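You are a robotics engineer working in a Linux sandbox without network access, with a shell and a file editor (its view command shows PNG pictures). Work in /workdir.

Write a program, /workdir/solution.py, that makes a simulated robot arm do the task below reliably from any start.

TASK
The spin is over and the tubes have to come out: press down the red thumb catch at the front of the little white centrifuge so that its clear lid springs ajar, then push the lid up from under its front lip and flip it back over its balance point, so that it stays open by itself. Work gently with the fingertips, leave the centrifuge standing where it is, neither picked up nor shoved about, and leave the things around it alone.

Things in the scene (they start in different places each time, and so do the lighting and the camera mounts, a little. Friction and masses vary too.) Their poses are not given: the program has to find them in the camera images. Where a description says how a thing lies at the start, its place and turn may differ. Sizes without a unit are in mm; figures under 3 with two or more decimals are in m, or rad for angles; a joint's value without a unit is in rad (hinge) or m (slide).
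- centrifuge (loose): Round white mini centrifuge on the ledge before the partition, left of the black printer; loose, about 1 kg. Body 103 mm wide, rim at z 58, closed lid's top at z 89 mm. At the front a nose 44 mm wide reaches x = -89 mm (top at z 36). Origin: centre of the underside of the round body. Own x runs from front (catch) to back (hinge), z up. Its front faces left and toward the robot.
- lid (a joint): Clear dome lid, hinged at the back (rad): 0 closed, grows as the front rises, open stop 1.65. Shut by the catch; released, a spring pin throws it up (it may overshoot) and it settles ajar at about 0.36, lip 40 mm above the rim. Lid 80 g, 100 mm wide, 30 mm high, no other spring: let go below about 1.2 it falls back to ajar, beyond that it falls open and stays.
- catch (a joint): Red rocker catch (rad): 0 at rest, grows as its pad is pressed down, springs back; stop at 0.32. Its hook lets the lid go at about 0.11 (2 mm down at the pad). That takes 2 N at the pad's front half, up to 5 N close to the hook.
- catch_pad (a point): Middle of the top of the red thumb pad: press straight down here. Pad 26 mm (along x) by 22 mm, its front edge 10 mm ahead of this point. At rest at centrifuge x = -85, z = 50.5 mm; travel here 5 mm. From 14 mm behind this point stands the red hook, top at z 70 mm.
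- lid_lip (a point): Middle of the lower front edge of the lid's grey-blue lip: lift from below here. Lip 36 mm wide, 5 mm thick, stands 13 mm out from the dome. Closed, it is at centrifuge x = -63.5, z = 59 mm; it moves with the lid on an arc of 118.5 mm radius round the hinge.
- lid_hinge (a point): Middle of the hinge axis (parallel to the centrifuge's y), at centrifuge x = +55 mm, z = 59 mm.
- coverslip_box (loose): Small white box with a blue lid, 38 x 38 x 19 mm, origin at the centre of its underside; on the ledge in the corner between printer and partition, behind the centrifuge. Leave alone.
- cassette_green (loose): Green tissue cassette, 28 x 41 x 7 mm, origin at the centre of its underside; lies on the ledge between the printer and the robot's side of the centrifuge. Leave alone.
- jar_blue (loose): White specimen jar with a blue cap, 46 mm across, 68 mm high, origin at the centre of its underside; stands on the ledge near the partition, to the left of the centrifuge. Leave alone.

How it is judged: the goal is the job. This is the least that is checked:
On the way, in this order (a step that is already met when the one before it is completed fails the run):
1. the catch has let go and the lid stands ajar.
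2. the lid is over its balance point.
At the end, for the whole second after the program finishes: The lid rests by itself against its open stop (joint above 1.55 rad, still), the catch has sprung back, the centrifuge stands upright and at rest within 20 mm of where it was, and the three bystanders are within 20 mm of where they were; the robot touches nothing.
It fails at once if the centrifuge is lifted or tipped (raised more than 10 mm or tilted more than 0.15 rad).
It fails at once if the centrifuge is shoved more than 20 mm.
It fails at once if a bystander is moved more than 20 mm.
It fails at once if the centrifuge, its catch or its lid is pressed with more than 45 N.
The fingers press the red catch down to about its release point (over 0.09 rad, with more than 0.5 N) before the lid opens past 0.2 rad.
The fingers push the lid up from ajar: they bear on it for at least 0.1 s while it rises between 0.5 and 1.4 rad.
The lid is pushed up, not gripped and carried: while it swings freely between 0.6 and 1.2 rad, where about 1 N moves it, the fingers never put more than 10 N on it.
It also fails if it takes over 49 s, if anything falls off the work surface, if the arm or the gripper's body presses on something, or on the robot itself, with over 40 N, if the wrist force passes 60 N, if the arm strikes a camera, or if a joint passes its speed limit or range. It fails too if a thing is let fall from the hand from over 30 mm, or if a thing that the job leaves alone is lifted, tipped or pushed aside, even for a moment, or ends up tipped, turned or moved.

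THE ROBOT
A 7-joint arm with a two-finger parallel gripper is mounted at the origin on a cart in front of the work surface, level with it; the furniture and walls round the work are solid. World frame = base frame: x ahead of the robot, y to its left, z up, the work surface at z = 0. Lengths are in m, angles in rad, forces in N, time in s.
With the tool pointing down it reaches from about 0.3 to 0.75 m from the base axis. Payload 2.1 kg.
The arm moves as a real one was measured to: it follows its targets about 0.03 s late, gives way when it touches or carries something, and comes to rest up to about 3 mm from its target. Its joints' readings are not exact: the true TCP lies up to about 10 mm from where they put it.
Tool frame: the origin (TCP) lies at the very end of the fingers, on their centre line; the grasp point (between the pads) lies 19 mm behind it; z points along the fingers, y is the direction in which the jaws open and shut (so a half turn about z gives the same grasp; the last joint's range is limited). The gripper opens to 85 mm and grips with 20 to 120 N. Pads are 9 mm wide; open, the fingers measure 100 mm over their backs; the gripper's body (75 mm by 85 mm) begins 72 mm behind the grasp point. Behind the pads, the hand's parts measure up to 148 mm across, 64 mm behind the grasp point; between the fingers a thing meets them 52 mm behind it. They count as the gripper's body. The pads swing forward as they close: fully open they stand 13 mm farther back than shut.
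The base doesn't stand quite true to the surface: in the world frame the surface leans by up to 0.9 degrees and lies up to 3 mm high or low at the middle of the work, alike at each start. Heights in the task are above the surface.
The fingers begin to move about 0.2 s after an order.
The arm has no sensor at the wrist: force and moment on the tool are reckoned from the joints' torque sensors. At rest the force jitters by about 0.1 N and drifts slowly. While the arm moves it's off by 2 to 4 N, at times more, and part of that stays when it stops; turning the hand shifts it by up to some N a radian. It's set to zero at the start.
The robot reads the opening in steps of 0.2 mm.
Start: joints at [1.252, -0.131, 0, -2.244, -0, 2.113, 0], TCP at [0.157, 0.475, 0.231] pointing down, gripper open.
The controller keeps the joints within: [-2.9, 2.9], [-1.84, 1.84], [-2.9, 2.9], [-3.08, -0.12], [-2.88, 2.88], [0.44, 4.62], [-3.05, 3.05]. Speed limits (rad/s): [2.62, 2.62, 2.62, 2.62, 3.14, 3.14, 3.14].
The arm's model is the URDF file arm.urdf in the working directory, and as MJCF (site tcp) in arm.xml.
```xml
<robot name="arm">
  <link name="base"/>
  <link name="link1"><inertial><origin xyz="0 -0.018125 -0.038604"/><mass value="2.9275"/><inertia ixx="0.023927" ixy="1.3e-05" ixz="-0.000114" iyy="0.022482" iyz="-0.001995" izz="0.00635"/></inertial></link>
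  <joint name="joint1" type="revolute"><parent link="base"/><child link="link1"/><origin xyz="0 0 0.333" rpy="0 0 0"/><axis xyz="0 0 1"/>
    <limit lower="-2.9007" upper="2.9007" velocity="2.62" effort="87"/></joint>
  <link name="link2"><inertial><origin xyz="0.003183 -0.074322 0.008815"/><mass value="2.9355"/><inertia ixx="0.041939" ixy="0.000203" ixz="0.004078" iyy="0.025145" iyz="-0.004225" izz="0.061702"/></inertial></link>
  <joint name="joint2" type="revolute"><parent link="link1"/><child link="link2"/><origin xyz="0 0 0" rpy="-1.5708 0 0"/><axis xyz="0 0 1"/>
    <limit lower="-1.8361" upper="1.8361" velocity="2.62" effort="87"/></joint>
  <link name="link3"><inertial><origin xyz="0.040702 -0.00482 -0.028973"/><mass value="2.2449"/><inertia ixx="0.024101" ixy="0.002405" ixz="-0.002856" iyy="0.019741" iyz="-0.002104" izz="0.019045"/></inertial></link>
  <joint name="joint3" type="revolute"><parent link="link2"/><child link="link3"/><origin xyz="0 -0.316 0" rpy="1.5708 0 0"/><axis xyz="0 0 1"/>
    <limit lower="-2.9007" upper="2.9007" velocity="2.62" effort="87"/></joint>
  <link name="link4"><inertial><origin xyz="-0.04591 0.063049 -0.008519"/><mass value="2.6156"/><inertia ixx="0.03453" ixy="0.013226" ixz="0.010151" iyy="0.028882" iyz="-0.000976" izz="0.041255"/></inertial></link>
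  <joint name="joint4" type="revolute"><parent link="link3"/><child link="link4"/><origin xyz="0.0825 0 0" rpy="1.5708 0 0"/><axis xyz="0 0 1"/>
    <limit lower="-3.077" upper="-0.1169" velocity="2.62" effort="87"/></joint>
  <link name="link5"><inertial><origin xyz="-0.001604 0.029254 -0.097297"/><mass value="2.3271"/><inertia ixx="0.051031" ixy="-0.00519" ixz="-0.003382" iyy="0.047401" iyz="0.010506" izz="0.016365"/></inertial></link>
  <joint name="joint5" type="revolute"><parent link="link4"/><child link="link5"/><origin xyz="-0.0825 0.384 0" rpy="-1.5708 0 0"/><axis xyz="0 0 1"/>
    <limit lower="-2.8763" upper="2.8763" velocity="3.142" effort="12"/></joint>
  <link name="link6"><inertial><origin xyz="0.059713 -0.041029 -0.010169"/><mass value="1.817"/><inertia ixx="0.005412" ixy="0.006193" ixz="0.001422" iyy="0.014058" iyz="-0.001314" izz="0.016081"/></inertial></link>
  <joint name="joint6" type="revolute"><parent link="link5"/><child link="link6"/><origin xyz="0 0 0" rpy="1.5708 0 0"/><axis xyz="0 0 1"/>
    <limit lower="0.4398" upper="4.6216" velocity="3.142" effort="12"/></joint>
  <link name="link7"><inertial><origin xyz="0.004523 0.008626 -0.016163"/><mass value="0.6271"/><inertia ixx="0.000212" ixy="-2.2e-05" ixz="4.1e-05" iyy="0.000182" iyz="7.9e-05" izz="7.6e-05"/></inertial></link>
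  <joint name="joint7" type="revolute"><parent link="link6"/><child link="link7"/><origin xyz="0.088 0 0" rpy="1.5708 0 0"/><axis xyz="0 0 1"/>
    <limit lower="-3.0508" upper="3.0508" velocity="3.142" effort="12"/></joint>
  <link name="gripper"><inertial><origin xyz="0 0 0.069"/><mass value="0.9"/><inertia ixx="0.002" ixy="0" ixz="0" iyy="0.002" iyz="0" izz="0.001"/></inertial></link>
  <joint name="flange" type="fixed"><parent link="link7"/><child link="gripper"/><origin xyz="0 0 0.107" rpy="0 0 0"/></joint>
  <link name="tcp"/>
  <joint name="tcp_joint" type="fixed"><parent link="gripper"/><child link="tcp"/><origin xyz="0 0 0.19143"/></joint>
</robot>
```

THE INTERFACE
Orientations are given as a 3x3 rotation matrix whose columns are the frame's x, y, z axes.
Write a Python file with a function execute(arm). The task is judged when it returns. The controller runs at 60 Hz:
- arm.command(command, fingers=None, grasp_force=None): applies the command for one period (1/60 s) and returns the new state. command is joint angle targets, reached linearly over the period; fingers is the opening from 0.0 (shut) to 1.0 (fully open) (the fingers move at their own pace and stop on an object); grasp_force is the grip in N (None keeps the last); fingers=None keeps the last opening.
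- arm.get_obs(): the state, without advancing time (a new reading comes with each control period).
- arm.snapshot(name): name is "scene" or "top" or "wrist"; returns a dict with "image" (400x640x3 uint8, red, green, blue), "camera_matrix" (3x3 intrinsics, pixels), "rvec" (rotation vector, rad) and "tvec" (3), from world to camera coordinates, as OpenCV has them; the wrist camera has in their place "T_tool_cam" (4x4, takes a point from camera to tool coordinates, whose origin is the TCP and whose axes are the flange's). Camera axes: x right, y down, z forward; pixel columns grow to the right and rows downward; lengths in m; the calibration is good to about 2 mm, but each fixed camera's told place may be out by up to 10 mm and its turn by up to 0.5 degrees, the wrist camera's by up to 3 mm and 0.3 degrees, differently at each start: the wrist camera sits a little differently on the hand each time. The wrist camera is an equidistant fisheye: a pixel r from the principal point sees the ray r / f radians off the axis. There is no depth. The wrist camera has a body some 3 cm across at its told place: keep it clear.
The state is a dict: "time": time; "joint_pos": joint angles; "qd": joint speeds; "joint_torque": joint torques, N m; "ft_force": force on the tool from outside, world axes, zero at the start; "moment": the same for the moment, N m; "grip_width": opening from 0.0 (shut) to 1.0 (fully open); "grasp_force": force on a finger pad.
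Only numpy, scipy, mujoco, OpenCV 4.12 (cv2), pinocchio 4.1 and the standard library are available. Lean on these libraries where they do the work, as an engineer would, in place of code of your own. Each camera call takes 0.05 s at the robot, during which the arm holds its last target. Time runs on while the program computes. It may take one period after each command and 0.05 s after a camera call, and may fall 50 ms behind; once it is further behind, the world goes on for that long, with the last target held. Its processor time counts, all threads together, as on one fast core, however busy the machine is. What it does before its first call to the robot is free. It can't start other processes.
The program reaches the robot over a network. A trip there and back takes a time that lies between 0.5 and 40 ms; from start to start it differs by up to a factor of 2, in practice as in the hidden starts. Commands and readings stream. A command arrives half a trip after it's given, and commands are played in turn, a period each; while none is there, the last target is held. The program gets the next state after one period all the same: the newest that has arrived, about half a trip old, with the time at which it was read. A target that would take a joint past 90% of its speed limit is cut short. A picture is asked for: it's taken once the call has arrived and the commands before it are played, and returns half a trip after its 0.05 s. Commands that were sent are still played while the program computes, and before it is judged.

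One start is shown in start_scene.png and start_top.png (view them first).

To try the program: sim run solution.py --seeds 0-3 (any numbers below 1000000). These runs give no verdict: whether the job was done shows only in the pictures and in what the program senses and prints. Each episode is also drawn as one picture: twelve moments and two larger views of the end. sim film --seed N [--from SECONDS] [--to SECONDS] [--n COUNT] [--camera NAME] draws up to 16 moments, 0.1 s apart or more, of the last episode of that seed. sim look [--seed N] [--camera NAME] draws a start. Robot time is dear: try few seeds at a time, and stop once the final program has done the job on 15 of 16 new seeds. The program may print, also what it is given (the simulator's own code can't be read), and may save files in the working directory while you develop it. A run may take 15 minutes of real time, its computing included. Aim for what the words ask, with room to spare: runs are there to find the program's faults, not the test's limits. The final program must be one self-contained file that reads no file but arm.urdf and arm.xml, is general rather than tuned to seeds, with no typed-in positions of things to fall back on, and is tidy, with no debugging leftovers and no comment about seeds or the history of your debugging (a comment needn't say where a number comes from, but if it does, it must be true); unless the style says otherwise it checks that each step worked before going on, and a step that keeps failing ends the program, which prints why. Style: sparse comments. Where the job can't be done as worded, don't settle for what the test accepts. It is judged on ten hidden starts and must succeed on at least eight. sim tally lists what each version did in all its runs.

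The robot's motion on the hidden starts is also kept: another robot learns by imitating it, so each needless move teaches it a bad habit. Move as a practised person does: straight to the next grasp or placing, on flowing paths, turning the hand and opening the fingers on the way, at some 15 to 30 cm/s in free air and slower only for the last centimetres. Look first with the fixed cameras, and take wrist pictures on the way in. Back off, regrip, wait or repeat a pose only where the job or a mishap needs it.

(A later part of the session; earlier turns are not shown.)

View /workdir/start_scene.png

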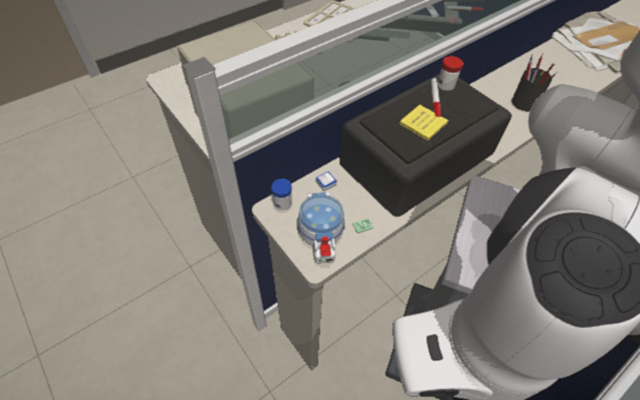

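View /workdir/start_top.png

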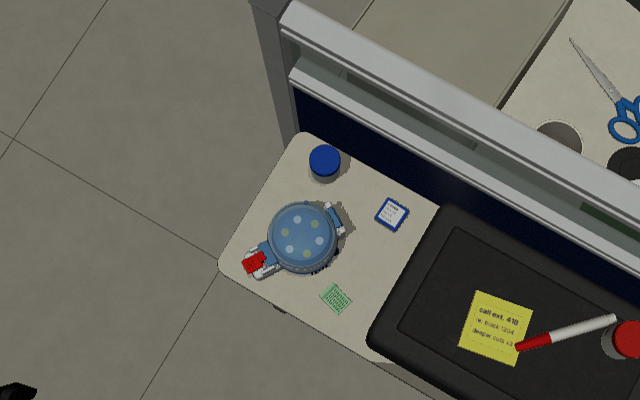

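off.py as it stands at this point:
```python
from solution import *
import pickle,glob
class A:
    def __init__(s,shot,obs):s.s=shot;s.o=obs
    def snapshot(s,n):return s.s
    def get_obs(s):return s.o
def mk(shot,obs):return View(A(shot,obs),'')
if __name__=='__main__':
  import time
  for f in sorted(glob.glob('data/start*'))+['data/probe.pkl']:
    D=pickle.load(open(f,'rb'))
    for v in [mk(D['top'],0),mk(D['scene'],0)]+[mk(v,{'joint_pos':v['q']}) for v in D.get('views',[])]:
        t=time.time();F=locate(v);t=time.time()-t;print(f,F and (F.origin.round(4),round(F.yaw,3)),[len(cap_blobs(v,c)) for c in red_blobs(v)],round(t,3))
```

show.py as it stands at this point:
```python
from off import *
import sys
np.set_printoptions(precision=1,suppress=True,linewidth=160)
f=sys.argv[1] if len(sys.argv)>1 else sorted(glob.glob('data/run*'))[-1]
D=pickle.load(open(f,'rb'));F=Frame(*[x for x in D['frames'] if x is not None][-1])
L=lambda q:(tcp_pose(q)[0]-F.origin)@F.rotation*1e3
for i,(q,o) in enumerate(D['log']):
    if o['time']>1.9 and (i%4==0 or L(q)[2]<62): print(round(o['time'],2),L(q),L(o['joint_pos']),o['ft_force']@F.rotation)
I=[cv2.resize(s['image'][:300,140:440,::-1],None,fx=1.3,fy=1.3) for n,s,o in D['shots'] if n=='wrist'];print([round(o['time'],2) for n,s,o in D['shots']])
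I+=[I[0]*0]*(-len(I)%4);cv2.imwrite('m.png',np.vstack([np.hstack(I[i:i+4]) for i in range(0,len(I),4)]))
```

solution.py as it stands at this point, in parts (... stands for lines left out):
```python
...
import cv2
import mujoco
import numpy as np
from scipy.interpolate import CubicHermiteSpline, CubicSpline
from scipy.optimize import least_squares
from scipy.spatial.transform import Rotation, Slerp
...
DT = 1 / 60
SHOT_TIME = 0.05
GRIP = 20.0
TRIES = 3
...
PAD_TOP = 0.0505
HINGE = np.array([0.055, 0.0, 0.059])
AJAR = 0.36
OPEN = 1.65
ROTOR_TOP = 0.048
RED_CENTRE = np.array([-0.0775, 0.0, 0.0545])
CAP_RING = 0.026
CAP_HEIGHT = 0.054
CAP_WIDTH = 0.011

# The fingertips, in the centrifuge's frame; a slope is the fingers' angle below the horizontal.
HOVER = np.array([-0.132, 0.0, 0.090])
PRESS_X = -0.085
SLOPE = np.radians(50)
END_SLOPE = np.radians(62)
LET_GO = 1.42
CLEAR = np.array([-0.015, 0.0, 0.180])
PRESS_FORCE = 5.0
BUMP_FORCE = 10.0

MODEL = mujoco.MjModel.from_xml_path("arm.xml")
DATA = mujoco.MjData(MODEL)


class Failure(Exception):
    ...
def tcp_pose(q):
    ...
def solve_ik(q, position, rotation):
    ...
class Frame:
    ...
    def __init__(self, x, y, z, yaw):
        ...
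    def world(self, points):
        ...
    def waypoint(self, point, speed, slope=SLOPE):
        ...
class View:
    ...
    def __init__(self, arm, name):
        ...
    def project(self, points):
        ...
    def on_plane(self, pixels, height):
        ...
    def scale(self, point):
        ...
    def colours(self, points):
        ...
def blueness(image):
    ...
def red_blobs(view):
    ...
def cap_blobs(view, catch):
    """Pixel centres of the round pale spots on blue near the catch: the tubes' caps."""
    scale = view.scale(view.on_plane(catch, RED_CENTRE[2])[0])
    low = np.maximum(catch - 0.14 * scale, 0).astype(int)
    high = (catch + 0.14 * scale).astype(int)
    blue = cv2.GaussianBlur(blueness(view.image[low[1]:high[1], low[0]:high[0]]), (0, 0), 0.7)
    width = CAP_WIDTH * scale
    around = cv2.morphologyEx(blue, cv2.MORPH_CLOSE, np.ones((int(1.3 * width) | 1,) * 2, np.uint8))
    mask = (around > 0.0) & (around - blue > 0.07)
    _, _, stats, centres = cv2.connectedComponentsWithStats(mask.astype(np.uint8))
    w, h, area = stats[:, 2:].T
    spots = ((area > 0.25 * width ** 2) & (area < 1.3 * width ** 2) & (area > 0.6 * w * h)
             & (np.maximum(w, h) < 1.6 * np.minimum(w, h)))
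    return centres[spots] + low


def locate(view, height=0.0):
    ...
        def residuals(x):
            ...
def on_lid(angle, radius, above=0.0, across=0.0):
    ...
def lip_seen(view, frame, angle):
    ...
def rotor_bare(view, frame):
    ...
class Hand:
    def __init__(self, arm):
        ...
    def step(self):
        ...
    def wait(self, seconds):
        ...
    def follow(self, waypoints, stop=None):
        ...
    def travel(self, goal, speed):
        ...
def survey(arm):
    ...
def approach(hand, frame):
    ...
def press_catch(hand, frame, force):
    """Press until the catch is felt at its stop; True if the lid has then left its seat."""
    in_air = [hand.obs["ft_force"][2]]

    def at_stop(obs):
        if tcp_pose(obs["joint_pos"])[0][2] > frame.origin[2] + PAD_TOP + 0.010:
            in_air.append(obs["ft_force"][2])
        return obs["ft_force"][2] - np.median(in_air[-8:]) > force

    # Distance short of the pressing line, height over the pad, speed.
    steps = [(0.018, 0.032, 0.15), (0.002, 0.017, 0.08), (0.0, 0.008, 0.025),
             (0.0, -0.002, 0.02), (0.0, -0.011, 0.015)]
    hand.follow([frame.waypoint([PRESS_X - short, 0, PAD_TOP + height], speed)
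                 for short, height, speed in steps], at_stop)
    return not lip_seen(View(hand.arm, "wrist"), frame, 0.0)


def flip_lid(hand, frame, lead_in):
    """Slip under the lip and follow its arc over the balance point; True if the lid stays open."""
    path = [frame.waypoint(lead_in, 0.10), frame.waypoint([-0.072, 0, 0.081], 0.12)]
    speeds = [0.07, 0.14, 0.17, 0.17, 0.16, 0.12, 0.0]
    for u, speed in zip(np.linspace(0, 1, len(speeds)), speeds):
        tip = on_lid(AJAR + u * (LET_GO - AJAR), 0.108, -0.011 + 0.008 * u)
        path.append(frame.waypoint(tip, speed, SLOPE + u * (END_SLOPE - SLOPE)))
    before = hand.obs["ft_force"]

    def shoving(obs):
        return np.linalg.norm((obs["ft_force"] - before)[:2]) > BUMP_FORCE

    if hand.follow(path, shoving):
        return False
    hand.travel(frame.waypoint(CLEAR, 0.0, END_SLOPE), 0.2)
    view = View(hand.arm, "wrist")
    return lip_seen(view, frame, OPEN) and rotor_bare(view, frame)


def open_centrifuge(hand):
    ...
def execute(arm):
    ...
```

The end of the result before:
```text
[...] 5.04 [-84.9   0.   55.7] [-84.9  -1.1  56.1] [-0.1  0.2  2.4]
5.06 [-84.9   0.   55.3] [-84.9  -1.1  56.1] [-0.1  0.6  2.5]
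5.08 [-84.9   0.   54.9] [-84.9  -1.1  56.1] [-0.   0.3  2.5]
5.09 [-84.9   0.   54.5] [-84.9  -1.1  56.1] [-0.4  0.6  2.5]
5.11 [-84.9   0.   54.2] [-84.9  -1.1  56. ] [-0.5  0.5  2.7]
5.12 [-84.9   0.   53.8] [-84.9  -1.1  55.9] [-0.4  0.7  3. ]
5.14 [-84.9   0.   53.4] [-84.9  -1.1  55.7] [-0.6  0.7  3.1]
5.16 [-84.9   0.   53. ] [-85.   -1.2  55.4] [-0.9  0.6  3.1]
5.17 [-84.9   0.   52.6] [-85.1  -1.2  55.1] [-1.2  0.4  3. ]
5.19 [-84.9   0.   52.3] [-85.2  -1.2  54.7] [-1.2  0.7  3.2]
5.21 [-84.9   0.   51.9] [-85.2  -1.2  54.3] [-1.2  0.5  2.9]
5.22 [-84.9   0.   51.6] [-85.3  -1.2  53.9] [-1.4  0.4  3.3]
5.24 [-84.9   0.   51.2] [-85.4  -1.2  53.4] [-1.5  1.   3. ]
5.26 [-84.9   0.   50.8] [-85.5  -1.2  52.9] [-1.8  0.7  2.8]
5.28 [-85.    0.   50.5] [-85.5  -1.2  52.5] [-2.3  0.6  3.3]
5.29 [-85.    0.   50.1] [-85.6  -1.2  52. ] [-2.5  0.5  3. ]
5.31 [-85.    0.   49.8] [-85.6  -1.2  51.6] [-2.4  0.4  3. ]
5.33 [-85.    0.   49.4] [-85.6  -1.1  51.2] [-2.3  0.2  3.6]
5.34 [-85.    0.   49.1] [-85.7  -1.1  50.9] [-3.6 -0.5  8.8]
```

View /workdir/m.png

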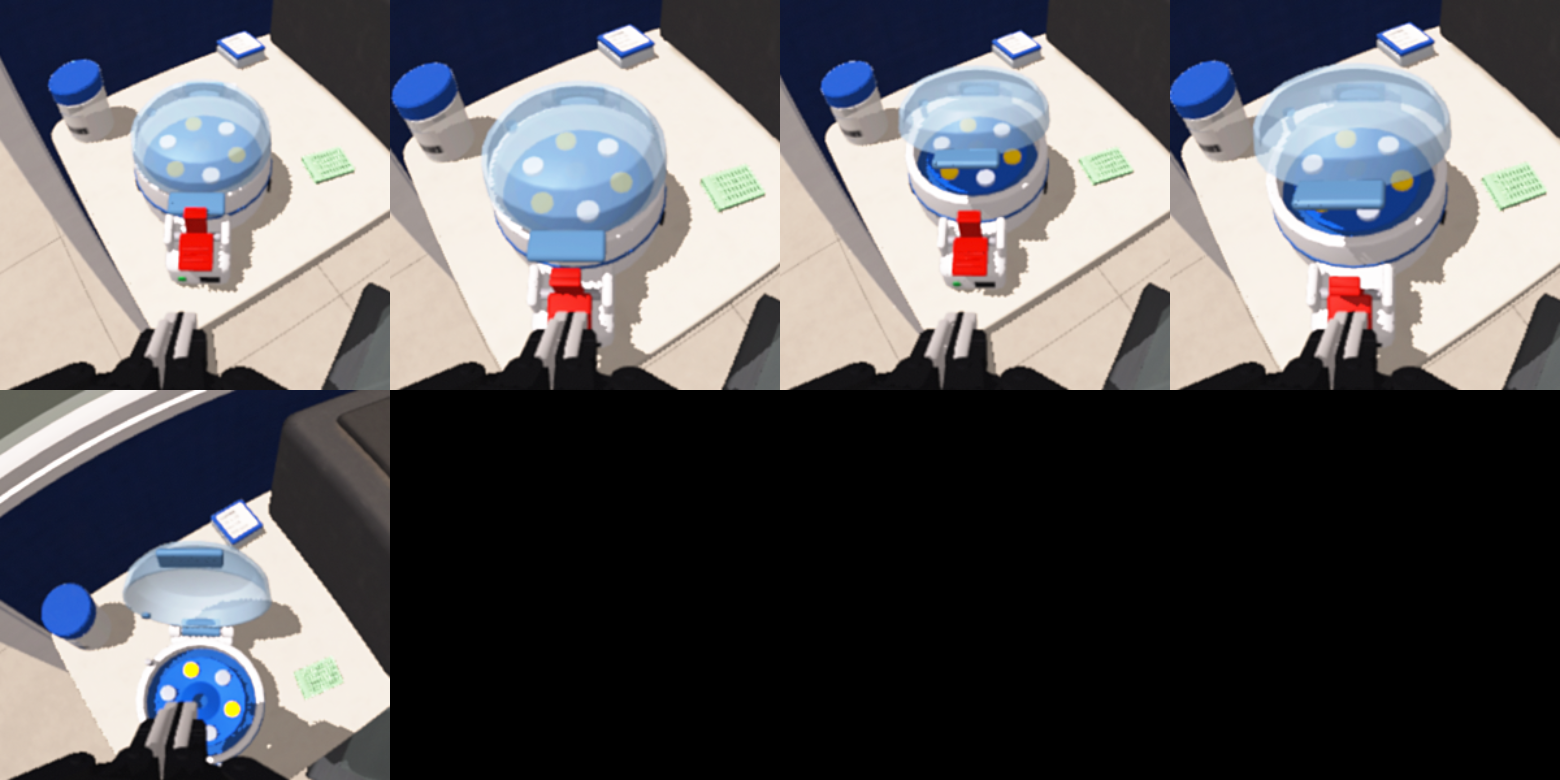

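```bash
cd /workdir; python3 - <<'E'
s=open('solution.py').read()
s=s.replace("PRESS_FORCE = 5.0","PRESS_FORCE = 7.0")
s=s.replace('''    return not lip_seen(View(hand.arm, "wrist"), frame, 0.0)
''','''    if not lip_seen(View(hand.arm, "wrist"), frame, 0.0):
        return True
    hand.wait(0.3)
    return not lip_seen(View(hand.arm, "wrist"), frame, 0.0)
''')
s=s.replace('''    around = cv2.morphologyEx(blue, cv2.MORPH_CLOSE, np.ones((int(1.3 * width) | 1,) * 2, np.uint8))
''','''    kernel = np.ones((int(1.3 * width) | 1,) * 2, np.uint8)
    around = cv2.morphologyEx(blue, cv2.MORPH_CLOSE, kernel)
''')
open('solution.py','w').write(s)
E
cat solution.py tail.py > dev.py; sim run dev.py --seeds 102 | grep -v drawn; python3 stats.py 1; sim run solution.py --seeds 200-207
```

```text
seed 102: ran (6.92 s)
  peaks (forces smoothed over 0.04 s; joint_speed as a share of its limit): {'wrist_N': 7.06, 'joint_speed': 0.24}
  printed:
    The lid is open.
    data/run_219888562.pkl [[0.4469, 0.1649, 0.0, -1.094], [0.4324, 0.166, -0.0001, -1.1017], [0.4403, 0.1557, -0.0053, -1.1122]]
1 run
219888562 yaw -1.11 coarse [-9.  4.  5.] low [-85.8  -1.1  49.2] dF 6.2 caps 7 shut 0.28/1.00 -0.01/0.17 open 0.23/1.00 rotor 0.18 0.63 T 5.6
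seed 200: ran (7.14 s)
  peaks (forces smoothed over 0.04 s; joint_speed as a share of its limit): {'wrist_N': 6.73, 'joint_speed': 0.22}
  printed:
    The lid is open.
seed 201: ran (7.1 s)
  peaks (forces smoothed over 0.04 s; joint_speed as a share of its limit): {'wrist_N': 7.05, 'joint_speed': 0.3}
  printed:
    The lid is open.
seed 202: ran (6.86 s)
  peaks (forces smoothed over 0.04 s; joint_speed as a share of its limit): {'wrist_N': 7.5, 'joint_speed': 0.3}
  printed:
    The lid is open.
seed 203: ran (6.87 s)
  peaks (forces smoothed over 0.04 s; joint_speed as a share of its limit): {'wrist_N': 8.32, 'joint_speed': 0.23}
  printed:
    The lid is open.
seed 204: ran (6.9 s)
  peaks (forces smoothed over 0.04 s; joint_speed as a share of its limit): {'wrist_N': 7.15, 'joint_speed': 0.23}
  printed:
    The lid is open.
seed 205: ran (7.24 s)
  peaks (forces smoothed over 0.04 s; joint_speed as a share of its limit): {'wrist_N': 7.26, 'joint_speed': 0.23}
  printed:
    The lid is open.
seed 206: ran (7.06 s)
  peaks (forces smoothed over 0.04 s; joint_speed as a share of its limit): {'wrist_N': 7.56, 'joint_speed': 0.23}
  printed:
    The lid is open.
seed 207: ran (7.28 s)
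  peaks (forces smoothed over 0.04 s; joint_speed as a share of its limit): {'wrist_N': 7.43, 'joint_speed': 0.29}
  printed:
    The lid is open.
seed 200 drawn, picture: /workdir/pics/film_23_200.png
seed 201 drawn, picture: /workdir/pics/film_23_201.png
seed 202 drawn, picture: /workdir/pics/film_23_202.png
seed 203 drawn, picture: /workdir/pics/film_23_203.png
seed 204 drawn, picture: /workdir/pics/film_23_204.png
seed 205 drawn, picture: /workdir/pics/film_23_205.png
seed 206 drawn, picture: /workdir/pics/film_23_206.png
seed 207 drawn, picture: /workdir/pics/film_23_207.png
8 run
```

```bash
cd /workdir; sim run solution.py --seeds 208-215 | grep -v -e drawn -e printed; python3 - <<'E'
import cv2,glob,numpy as np
T=[]
for s in range(200,216):
    im=cv2.imread(glob.glob(f'pics/film_*_{s}.png')[0])
    a=cv2.resize(im[70:190,80:220],(233,200),interpolation=cv2.INTER_CUBIC); b=cv2.resize(im[520:640,980:1120],(233,200),interpolation=cv2.INTER_CUBIC)
    t=np.vstack([np.hstack([a,b]),cv2.resize(im[790:1040,730:1100],(466,315))]);cv2.putText(t,str(s),(4,220),0,.6,(0,255,255),2);T.append(t)
cv2.imwrite('m.png',np.vstack([np.hstack(T[i:i+4]) for i in (0,4)]));cv2.imwrite('z.png',np.vstack([np.hstack(T[i:i+4]) for i in (8,12)]))
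E
sim tally
```

View /workdir/m.png

View /workdir/z.png

```text
seed 208: ran (7.24 s)
  peaks (forces smoothed over 0.04 s; joint_speed as a share of its limit): {'wrist_N': 7.1, 'joint_speed': 0.26}
    The lid is open.
seed 209: ran (7.23 s)
  peaks (forces smoothed over 0.04 s; joint_speed as a share of its limit): {'wrist_N': 6.52, 'joint_speed': 0.23}
    The lid is open.
seed 210: ran (6.97 s)
  peaks (forces smoothed over 0.04 s; joint_speed as a share of its limit): {'wrist_N': 7.68, 'joint_speed': 0.3}
    The lid is open.
seed 211: ran (7.07 s)
  peaks (forces smoothed over 0.04 s; joint_speed as a share of its limit): {'wrist_N': 7.94, 'joint_speed': 0.29}
    The lid is open.
seed 212: ran (7.01 s)
  peaks (forces smoothed over 0.04 s; joint_speed as a share of its limit): {'wrist_N': 6.76, 'joint_speed': 0.3}
    The lid is open.
seed 213: ran (7.22 s)
  peaks (forces smoothed over 0.04 s; joint_speed as a share of its limit): {'wrist_N': 7.13, 'joint_speed': 0.24}
    The lid is open.
seed 214: ran (7.04 s)
  peaks (forces smoothed over 0.04 s; joint_speed as a share of its limit): {'wrist_N': 7.87, 'joint_speed': 0.33}
    The lid is open.
seed 215: ran (7.05 s)
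  peaks (forces smoothed over 0.04 s; joint_speed as a share of its limit): {'wrist_N': 8.91, 'joint_speed': 0.32}
    The lid is open.
8 run
version 1, probe.py: 2 runs, on seeds 0-1; peak wrist force 0 N, highest fall 0 mm, largest shift of a thing to be left alone 0 mm
version 2, probe.py: 1 runs, on seeds 1; peak wrist force 2 N, highest fall 0 mm, largest shift of a thing to be left alone 0 mm
version 3, dev.py: 1 runs, on seeds 0; peak wrist force 6 N, highest fall 0 mm, largest shift of a thing to be left alone 1 mm
version 4, dev.py: 5 runs, on seeds 1-5; peak wrist force 8 N, highest fall 0 mm, largest shift of a thing to be left alone 3 mm
version 5, fault.py: 1 runs, on seeds 6; peak wrist force 10 N, highest fall 0 mm, largest shift of a thing to be left alone 3 mm
version 6, dev.py: 4 runs, on seeds 100-103; peak wrist force 8 N, highest fall 0 mm, largest shift of a thing to be left alone 3 mm
version 7, dev.py: 1 runs, on seeds 102; peak wrist force 7 N, highest fall 0 mm, largest shift of a thing to be left alone 3 mm
version 8, solution.py as it stands: 16 runs, on seeds 200-215; peak wrist force 9 N, highest fall 0 mm, largest shift of a thing to be left alone 4 mm
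```

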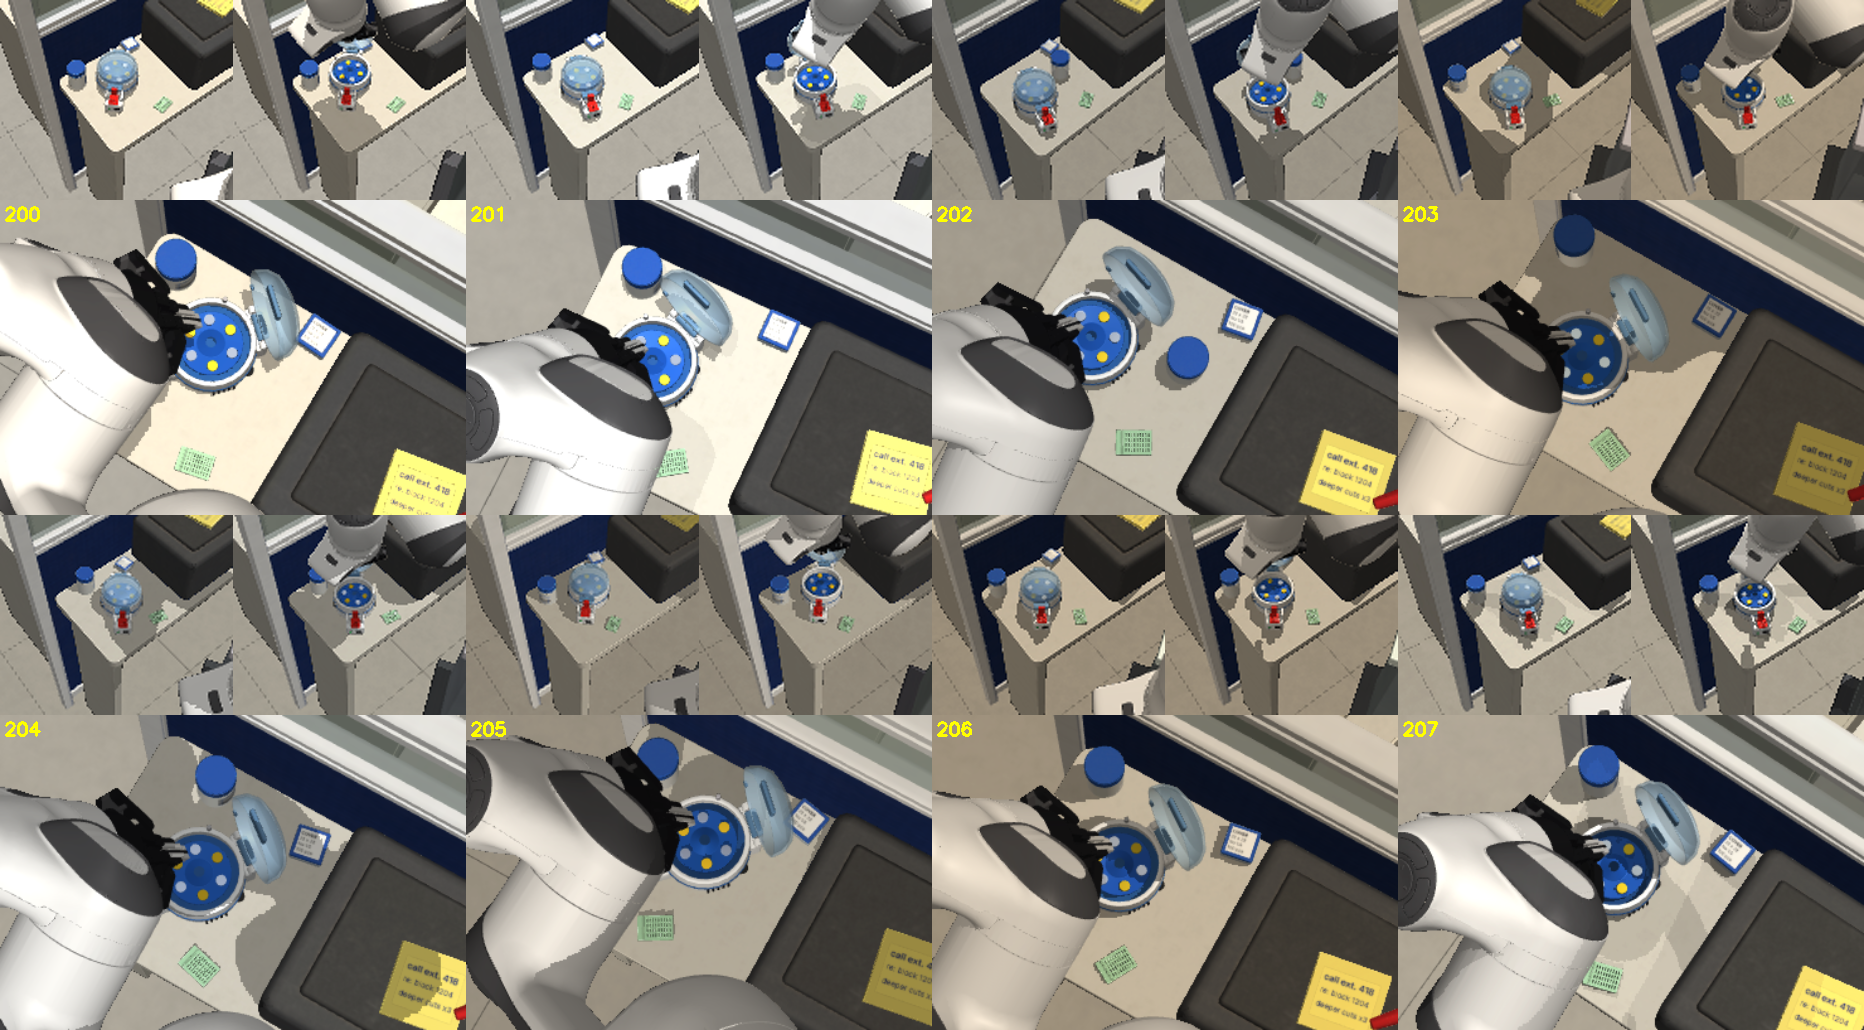

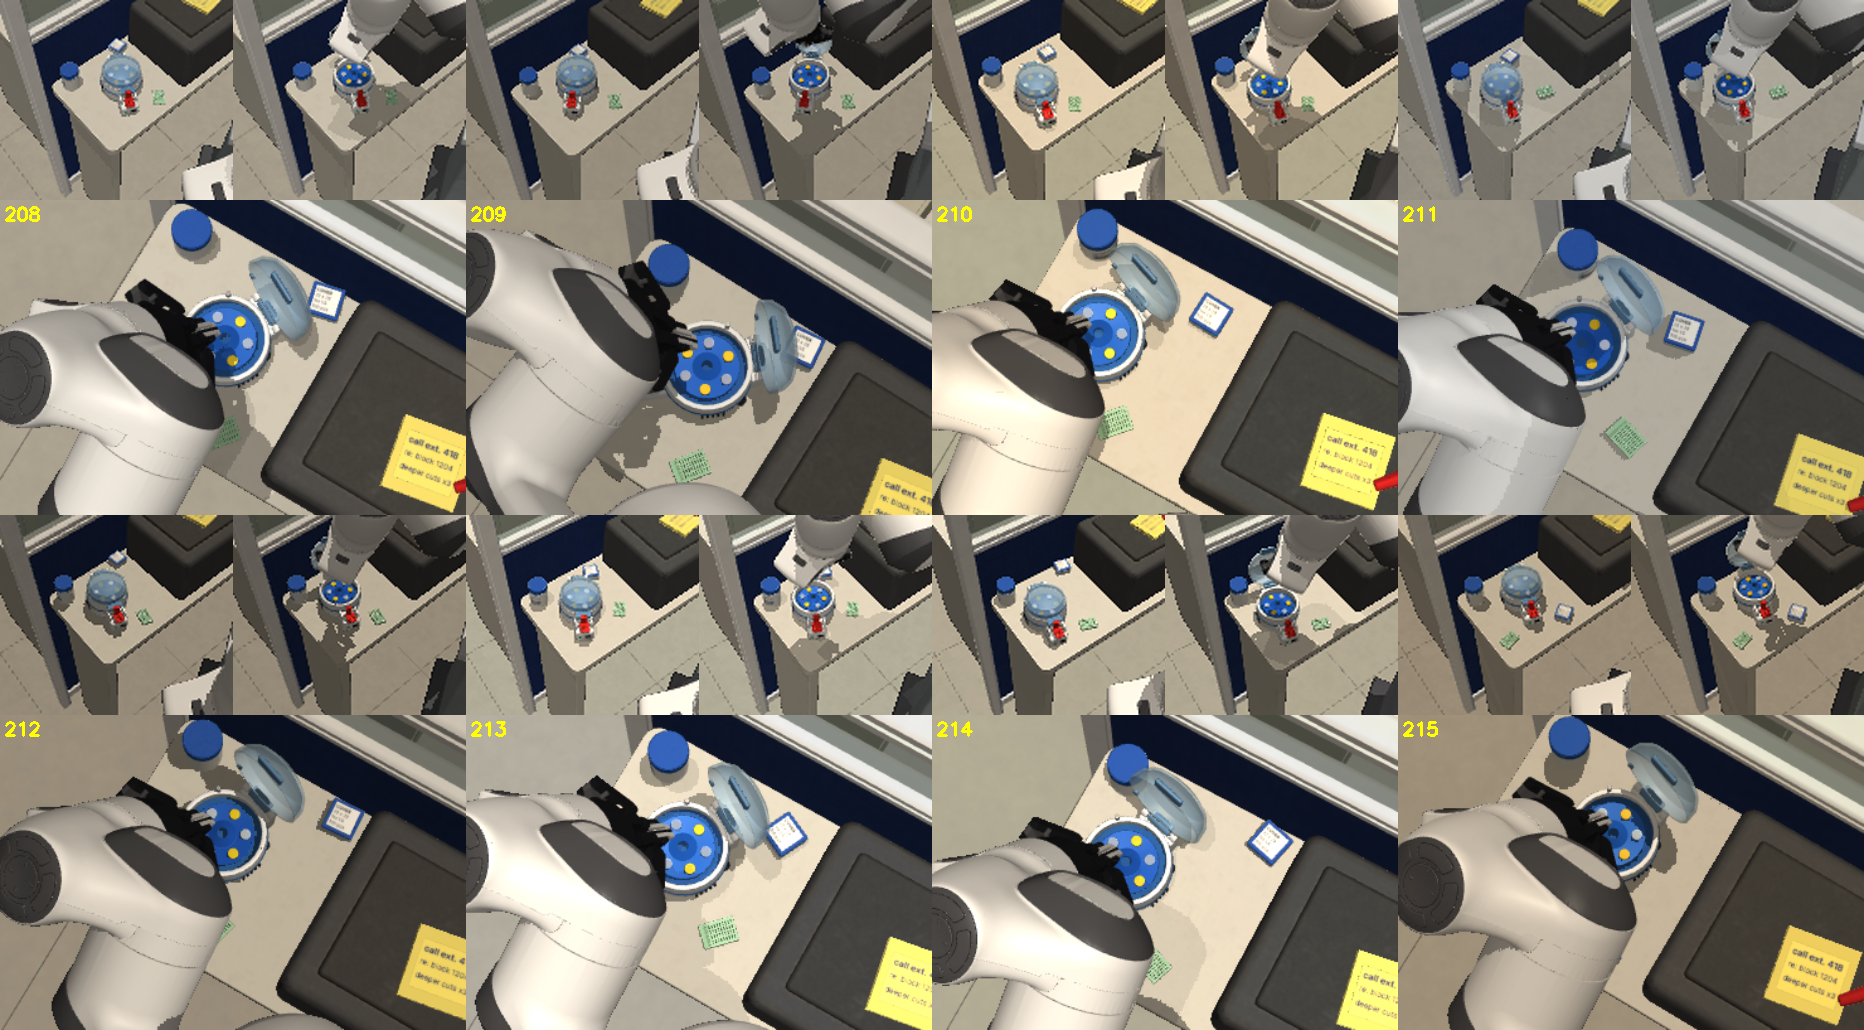

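```bash
cd /workdir; cat solution.py > shift.py; cat >> shift.py <<'E'

def execute(arm):
    a=arm.snapshot('top')['image'];h=Hand(arm);p,r=tcp_pose(h.q)
    open_centrifuge(h);h.travel((p,r,0),.28)
    np.save('data/ba.npy',np.array([a,arm.snapshot('top')['image']]))
E
sim run shift.py --seeds 102 | grep -v drawn; python3 -c "
import numpy as np,cv2
a,b=np.load('data/ba.npy')[:,:,:,::-1]
d=np.clip(128+2*(b.astype(int)-a),0,255).astype(np.uint8)
cv2.imwrite('m.png',cv2.resize(np.hstack([x[90:340,190:440] for x in (a,b,d)]),None,fx=2.6,fy=2.6,interpolation=cv2.INTER_CUBIC));cv2.imwrite('z.png',d)
for x in (a,b):
    x=x.astype(float);B,G,R=x.transpose(2,0,1);m=(R-np.maximum(G,B)>.45*R)&(R>45);m[:,400:]=0;print(np.argwhere(m).mean(0))
"; sim tally | tail -1
```

View /workdir/m.png

View /workdir/z.png

```text
seed 102: ran (8.99 s)
  peaks (forces smoothed over 0.04 s; joint_speed as a share of its limit): {'wrist_N': 6.99, 'joint_speed': 0.25}
1 run
[248.25490196 255.35947712]
[246.65676568 256.40594059]
version 9, shift.py: 1 runs, on seeds 102; peak wrist force 7 N, highest fall 0 mm, largest shift of a thing to be left alone 3 mm
```

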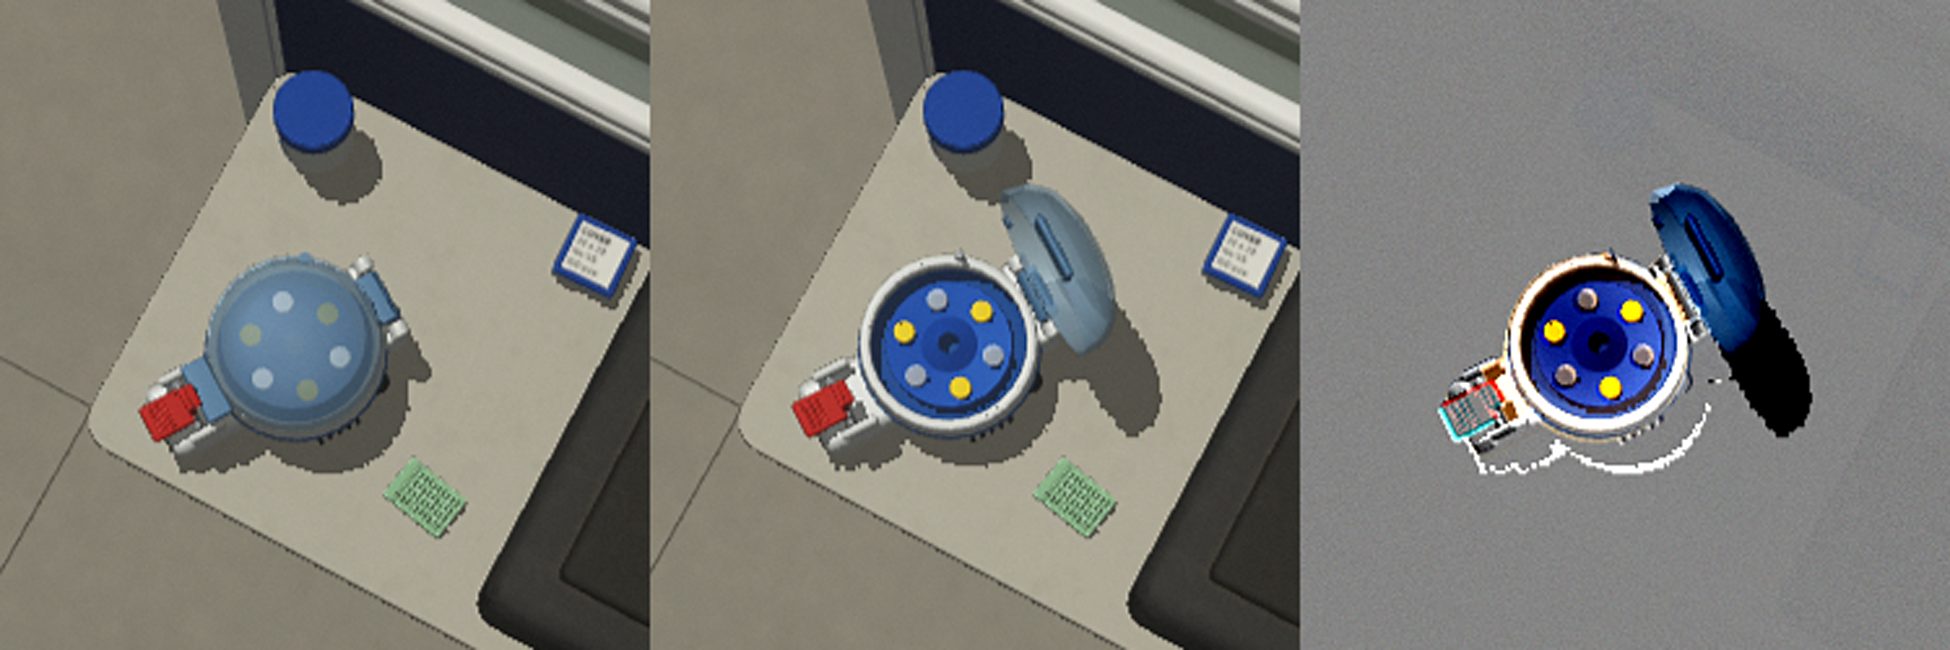

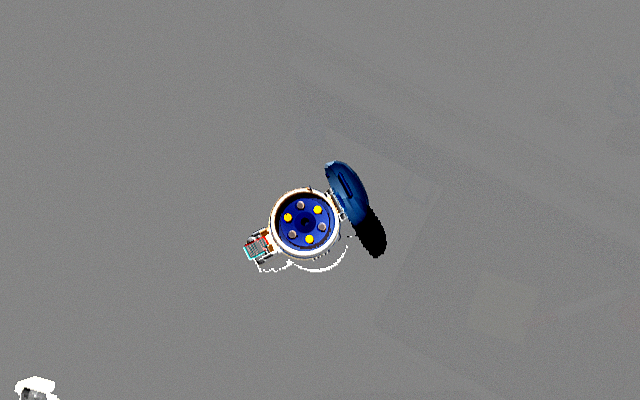

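```bash
cd /workdir; python3 - <<'E'
from off import *
np.set_printoptions(precision=1,suppress=True)
A_=0.3+np.arange(6)*np.pi/3;C=np.c_[CAP_RING*np.cos(A_),CAP_RING*np.sin(A_),np.full(6,CAP_HEIGHT)]
for f in sorted(glob.glob('data/run*')):
    D=pickle.load(open(f,'rb'));fr=D['frames'];F=Frame(*(fr[2] if len(fr)>2 else fr[1]))
    W=[mk(s,o) for n,s,o in D['shots'] if n=='wrist'];out=[]
    for v in (W[0],W[1],W[-1]):
        b=cv2.GaussianBlur(blueness(v.image),(0,0),.7);k=int(1.4*CAP_WIDTH*v.scale(F.origin+[0,0,.054]))|1
        ar=cv2.morphologyEx(b,cv2.MORPH_CLOSE,np.ones((k,k),np.uint8));n,l,st,c=cv2.connectedComponentsWithStats(((ar-b)>np.maximum(.07,.4*ar)).astype(np.uint8))
        P=(v.on_plane(c[st[:,4]>30],F.origin[2]+CAP_HEIGHT)-F.origin)@F.rotation
        e=np.array([P[np.linalg.norm(P-x,axis=1).argmin()]-x for x in C[[0,1,5]]])[:,:2]*1e3
        im=v.image;g=(im[...,1]>1.08*im[...,0])&(im[...,1]>1.12*im[...,2])&(im[...,1]>50);g=cv2.morphologyEx(g.astype(np.uint8),cv2.MORPH_CLOSE,np.ones((5,5)));n,l,st,c=cv2.connectedComponentsWithStats(g)
        cas=(v.on_plane(c[1+st[1:,4].argmax()],F.origin[2]+.005)[0]-F.origin)@F.rotation*1e3 if n>1 else np.zeros(3)
        out+=[np.median(e,0),cas[:2]]
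    print(f[-10:-4],'caps',*out[::2],' cassette',out[3]-out[1],out[5]-out[1])
E
python3 show.py data/run_219888562.pkl | awk '$1>2.7 && $1<5.2' | cut -c1-90
```

```text
604748 caps [-0.  -0.1] [ 0.8 -0.7] [0.6 0.6]  cassette [ 0.8 -0.7] [0.8 0. ]
695510 caps [0.3 0. ] [ 1.1 -0.4] [3.9 0.1]  cassette [ 0.8 -0.5] [2.5 0.4]
696219 caps [-0.   0.1] [ 1.1 -0.2] [ 2.6 -0.3]  cassette [1.2 1.8] [2.6 2.4]
696501 caps [-0.4  0. ] [ 0.6 -0.3] [2.2 0.3]  cassette [ 0.5 -0.1] [ 3.2 -0.3]
698163 caps [-0.5 -0.2] [ 0.9 -0.6] [ 2.8 -0.1]  cassette [ 1.  -0.5] [ 3.2 -0.4]
707485 caps [-0.1 -0.1] [ 0.6 -0.4] [5.4 0.5]  cassette [1.  0.2] [3.8 0.6]
807232 caps [ 0.2 -0.1] [ 0.5 -0.6] [6.  0.2]  cassette [ 0.6 -0.2] [3.5 0.7]
848939 caps [-0.1  0.2] [1.1 0.1] [3.9 0.8]  cassette [0.7 0.2] [10.7 -6.1]
849033 caps [0.3 0.4] [0.9 0.1] [3.6 0.1]  cassette [ 1.  -0.2] [ 2.8 -0.6]
851106 caps [-0.5  0.1] [-0.6 -0.4] [2.2 0.4]  cassette [-0.   0.2] [ 2.9 -0.3]
852065 caps [0.2 0.4] [0.7 0.1] [3.3 1. ]  cassette [ 0.6 -0.3] [ 2.7 -0.6]
888562 caps [-0.5  0.1] [0.7 0.1] [5.4 0.2]  cassette [ 1.2 -0.1] [ 3.1 -0.3]
2.72 [-85.   -0.   57.7] [-84.7  -1.3  56.8] [-0.1  1.   0.1]
2.73 [-84.9  -0.   57.3] [-84.7  -1.3  56.3] [-0.5  0.7  0.2]
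2.75 [-84.9  -0.   56.9] [-84.8  -1.2  56. ] [-0.5  0.8  0.3]
2.77 [-84.9  -0.   56.5] [-84.8  -1.2  55.8] [-0.3  1.   0.3]
2.78 [-84.9  -0.   56.1] [-84.9  -1.1  55.7] [0.  0.8 1. ]
2.8 [-84.9  -0.   55.7] [-84.8  -1.1  55.6] [-0.1  0.5  1.6]
2.82 [-84.9  -0.   55.3] [-84.8  -1.1  55.6] [-0.2  0.3  2. ]
2.83 [-84.9  -0.   54.9] [-84.8  -1.1  55.5] [-0.3  0.1  2.3]
2.85 [-84.9  -0.   54.5] [-84.8  -1.1  55.5] [-0.4  0.2  2.3]
2.87 [-84.9  -0.   54.1] [-84.8  -1.1  55.5] [-0.5  0.1  2.4]
2.88 [-84.9  -0.   53.7] [-84.8  -1.2  55.4] [-0.7  0.1  2.5]
2.9 [-84.9  -0.   53.4] [-84.8  -1.2  55.3] [-0.7  0.2  3. ]
2.92 [-84.9  -0.   53. ] [-84.9  -1.2  55.1] [-0.9 -0.1  3.2]
2.93 [-84.9  -0.   52.6] [-84.9  -1.2  54.9] [-1.1 -0.4  3.4]
2.95 [-84.9  -0.   52.3] [-85.   -1.2  54.6] [-1.1 -0.6  3.2]
2.97 [-84.9  -0.   51.9] [-85.1  -1.2  54.2] [-1.1 -0.6  3.7]
2.98 [-84.9  -0.   51.5] [-85.2  -1.2  53.8] [-0.8 -0.4  4.2]
3.0 [-84.9  -0.   51.2] [-85.3  -1.1  53.3] [-1.2 -0.4  4.4]
3.02 [-84.9  -0.   50.8] [-85.4  -1.1  52.9] [-1.4 -1.   4.7]
3.03 [-85.   -0.   50.5] [-85.4  -1.1  52.4] [-1.6 -1.4  4.8]
3.05 [-85.   -0.   50.1] [-85.5  -1.1  51.9] [-1.5 -1.2  4.5]
3.07 [-85.   -0.   49.8] [-85.6  -1.1  51.5] [-1.2 -1.4  4.6]
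3.08 [-85.   -0.   49.4] [-85.6  -1.1  51. ] [-1.7 -1.3  4.8]
3.1 [-85.   -0.   49.1] [-85.7  -1.1  50.6] [-1.6 -1.2  4.1]
3.12 [-85.   -0.   48.7] [-85.7  -1.1  50.2] [-1.4 -1.1  4.1]
3.13 [-85.    0.   48.4] [-85.7  -1.1  49.8] [-1.2 -1.3  3.7]
3.15 [-85.    0.   48.1] [-85.7  -1.1  49.5] [-1.2 -1.3  3.7]
3.17 [-85.    0.   47.8] [-85.8  -1.1  49.2] [-2.5 -1.9  7.7]
3.24 [-85.    0.   47.8] [-85.8  -0.8  49.4] [-0.8 -1.9  5.4]
3.26 [-85.    0.   47.9] [-85.8  -0.8  49.4] [-0.8 -1.7  5.4]
3.27 [-85.1   0.   48.1] [-85.8  -0.8  49.4] [-0.8 -1.6  5.4]
3.29 [-85.1   0.   48.4] [-85.8  -0.8  49.4] [-0.7 -1.7  5.3]
3.31 [-85.1   0.   48.8] [-85.8  -0.8  49.4] [-0.7 -1.6  5.3]
3.33 [-85.2   0.   49.3] [-85.8  -0.8  49.4] [-0.6 -1.7  5.2]
3.34 [-85.2   0.   49.9] [-85.8  -0.7  49.4] [-0.5 -1.9  4.9]
3.36 [-85.3   0.   50.5] [-85.9  -0.7  49.5] [-0.4 -1.5  4.2]
3.38 [-85.4   0.   51.2] [-85.9  -0.6  49.5] [ 0.  -1.4  3.2]
3.39 [-85.4   0.   52. ] [-85.9  -0.6  49.7] [-0.1 -1.3  2.9]
3.41 [-85.5   0.   52.9] [-85.9  -0.5  49.9] [ 0.  -1.4  2.7]
3.42 [-85.6   0.   53.9] [-85.8  -0.5  50.2] [-0.2 -1.4  2.3]
3.44 [-85.6   0.   55. ] [-85.8  -0.4  50.7] [ 0.3 -1.2  2.3]
3.46 [-85.7   0.   56.2] [-85.8  -0.3  51.3] [-0.  -0.9  1.6]
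3.48 [-85.7   0.   57.4] [-85.7  -0.1  52.1] [-0.  -0.3  1.4]
3.49 [-85.7   0.   58.7] [-85.6   0.   53.1] [0.2 0.1 1. ]
3.51 [-85.6   0.   60.1] [-85.5   0.2  54.3] [0.1 0.6 0.3]
3.52 [-85.4   0.   61.6] [-85.3   0.4  55.6] [ 0.3 -0.  -0.1]
3.58 [-84.3  -0.   66.5] [-85.2   1.5  60.2] [-0.  -0.2  1. ]
3.64 [-81.1  -0.   73.1] [-84.2   2.4  68. ] [-0.4  1.6  0.8]
3.71 [-75.8  -0.   78.8] [-80.9   2.   75.8] [-2.7 -0.3  1.1]
3.77 [-68.4   0.   82.1] [-75.    1.   81.6] [-2.  -0.   1.6]
3.84 [-60.8   0.   83.4] [-66.    0.2  84.9] [ 0.7 -0.7  1.3]
3.91 [-54.7   0.   84.4] [-56.7   0.1  85. ] [ 0.1  0.4 -0.3]
3.98 [-50.4   0.   86.4] [-50.9   0.5  83.9] [-2.1  0.7  0.7]
4.04 [-47.5  -0.   90. ] [-49.3   0.9  84.7] [-2.8 -0.4 -0.4]
4.11 [-45.2  -0.   96.4] [-48.5   1.4  88.7] [-2.1 -0.5 -2.1]
4.17 [-43.   -0.  105.3] [-46.    2.   96.3] [-1.4  0.5 -1.8]
4.24 [-38.7  -0.  114.4] [-42.4   2.6 107. ] [-1.2  1.6 -0.5]
4.31 [-32.4  -0.  123. ] [-37.1   3.1 118.8] [-0.5  1.1  1.2]
4.38 [-25.1  -0.  131.7] [-29.6   2.7 128.8] [0.5 2.1 1.1]
4.44 [-17.1  -0.  139.7] [-20.8   1.9 137.1] [ 1.1  1.1 -0.4]
4.51 [ -8.4  -0.  146.6] [-12.2   1.7 144.2] [0.6 0.4 0.1]
4.58 [  0.6  -0.  152.5] [ -3.3   1.6 150.4] [-1.2  1.3  0.5]
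4.64 [  9.2  -0.  157. ] [  6.    1.4 155.8] [0.6 1.  0.1]
4.71 [ 17.   -0.  160.2] [ 15.    1.2 159.9] [0.8 1.1 0. ]
4.78 [ 23.7  -0.  162.3] [ 22.7   1.  162.6] [ 0.   1.3 -0.4]
4.84 [ 29.   -0.  163.7] [ 28.8   0.8 163.9] [ 1.   1.  -0.5]
4.91 [ 32.8  -0.  164.6] [ 33.2   0.7 164.5] [0.9 1.  0.7]
4.97 [ 35.1  -0.  165.1] [ 35.9   0.7 164.8] [0.9 1.9 0.7]
5.04 [ 35.8  -0.  165.3] [ 37.2   0.8 165.1] [0.6 1.4 0.4]
5.11 [ 34.   -0.  165.8] [ 37.1   0.9 165.2] [0.5 1.7 0.1]
5.17 [ 28.6  -0.  167.4] [ 34.8   1.1 165.2] [ 1.1  1.2 -0.7]
```

```bash
cd /workdir; cp solution.py v8.py; python3 - <<'E'
s=open('solution.py').read()
s=s.replace("SLOPE = np.radians(50)","SLOPE = np.radians(42)").replace("END_SLOPE = np.radians(62)","END_SLOPE = np.radians(60)").replace("[-0.132, 0.0, 0.090]","[-0.135, 0.0, 0.090]")
s=s.replace('''    path = [frame.waypoint(lead_in, 0.10), frame.waypoint([-0.072, 0, 0.081], 0.12)]
    speeds = [0.07, 0.14,''','''    # The tips are all the way in before they rise: sliding in against the lip would drag the body.
    path = [frame.waypoint(lead_in, 0.10), frame.waypoint([-0.073, 0, 0.080], 0.11),
            frame.waypoint([-0.055, 0, 0.083], 0.06)]
    speeds = [0.05, 0.13,''').replace("0.108, -0.011 + 0.008 * u","0.109, -0.011 + 0.008 * u")
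open('solution.py','w').write(s)
E
cat solution.py tail.py > dev.py; sim run dev.py --seeds 102 | grep -v drawn; python3 stats.py 1; sim tally | tail -1; python3 show.py | awk '$1>3.5 && $1<5.2' | cut -c1-90
```

View /workdir/m.png

```text
seed 102: ran (6.91 s)
  peaks (forces smoothed over 0.04 s; joint_speed as a share of its limit): {'wrist_N': 8.81, 'joint_speed': 0.24}
  printed:
    The lid is open.
    data/run_220080018.pkl [[0.4469, 0.1649, 0.0, -1.094], [0.4324, 0.166, -0.0001, -1.1017], [0.4412, 0.1537, -0.0081, -1.1156]]
1 run
220080018 yaw -1.12 coarse [-11.   4.   8.] low [-85.3  -1.1  53.2] dF 6.5 caps 8 shut 0.29/1.00 -0.02/0.08 open 0.29/1.00 rotor 0.17 0.61 T 5.5
The program as it stands hasn't run.
3.51 [-81.7   0.   72.5] [-84.8   1.7  65.9] [-1.7  2.  -0.4]
3.58 [-76.8   0.   78. ] [-82.    1.7  74.2] [-1.3 -0.   2.1]
3.64 [-70.2  -0.   80.7] [-76.3   1.1  81. ] [-0.8  1.5  2.3]
3.71 [-63.6  -0.   81.1] [-68.1   0.3  84. ] [-1.9 -0.5  2.2]
3.77 [-58.2  -0.   81.7] [-60.1  -0.1  82.8] [-0.4  0.   1.1]
3.84 [-54.4   0.   83.4] [-54.2  -0.2  80.5] [ 1.6 -0.6 -0.3]
3.91 [-51.7   0.   86. ] [-51.2   0.1  80.9] [ 0.6 -0.2 -1.4]
3.98 [-49.7  -0.   89.1] [-50.8   1.   83.9] [-0.7  0.5 -0.7]
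4.04 [-47.6  -0.   93.6] [-50.4   1.7  88.6] [-1.3 -0.9 -1. ]
4.11 [-45.7  -0.  100. ] [-48.3   1.7  94.7] [-1.5 -0.5 -1.6]
4.17 [-43.1  -0.  107.7] [-45.4   1.8 101.8] [-0.8  0.4 -1.1]
4.24 [-38.6  -0.  116.1] [-41.9   2.2 110.4] [-1.1  1.5 -0.5]
4.31 [-32.2  -0.  124.9] [-36.8   2.5 120. ] [-0.6  1.   0.3]
4.38 [-24.8  -0.  133.5] [-29.7   2.4 129.6] [0.4 1.7 0.4]
4.44 [-16.7  -0.  141.4] [-21.    2.3 138.5] [ 1.   1.  -0.7]
4.51 [ -8.   -0.  148.2] [-11.6   2.1 146.3] [0.8 0.4 0.2]
4.58 [  1.   -0.  153.9] [ -2.2   1.8 152.7] [-1.   1.3  0.8]
4.64 [  9.6  -0.  158.3] [  6.9   1.5 157.6] [0.7 1.  0.2]
4.71 [ 17.3  -0.  161.3] [ 15.3   1.3 161.2] [ 0.8  1.1 -0. ]
4.78 [ 23.9  -0.  163.4] [ 22.8   1.1 163.6] [-0.1  1.2 -0.5]
4.84 [ 29.1  -0.  164.7] [ 29.    0.9 165. ] [ 1.   1.1 -0.4]
4.91 [ 32.8  -0.  165.6] [ 33.4   0.8 165.6] [1.  1.  0.9]
4.97 [ 35.   -0.  166.2] [ 36.1   0.8 166. ] [1.  1.9 0.9]
5.04 [ 35.7  -0.  166.3] [ 37.3   0.8 166.2] [0.6 1.4 0.5]
5.11 [ 33.8  -0.  166.8] [ 37.    0.8 166.3] [ 0.5  1.5 -0. ]
5.17 [ 28.4  -0.  168.3] [ 34.5   1.  166.2] [ 1.1  1.1 -0.6]
```

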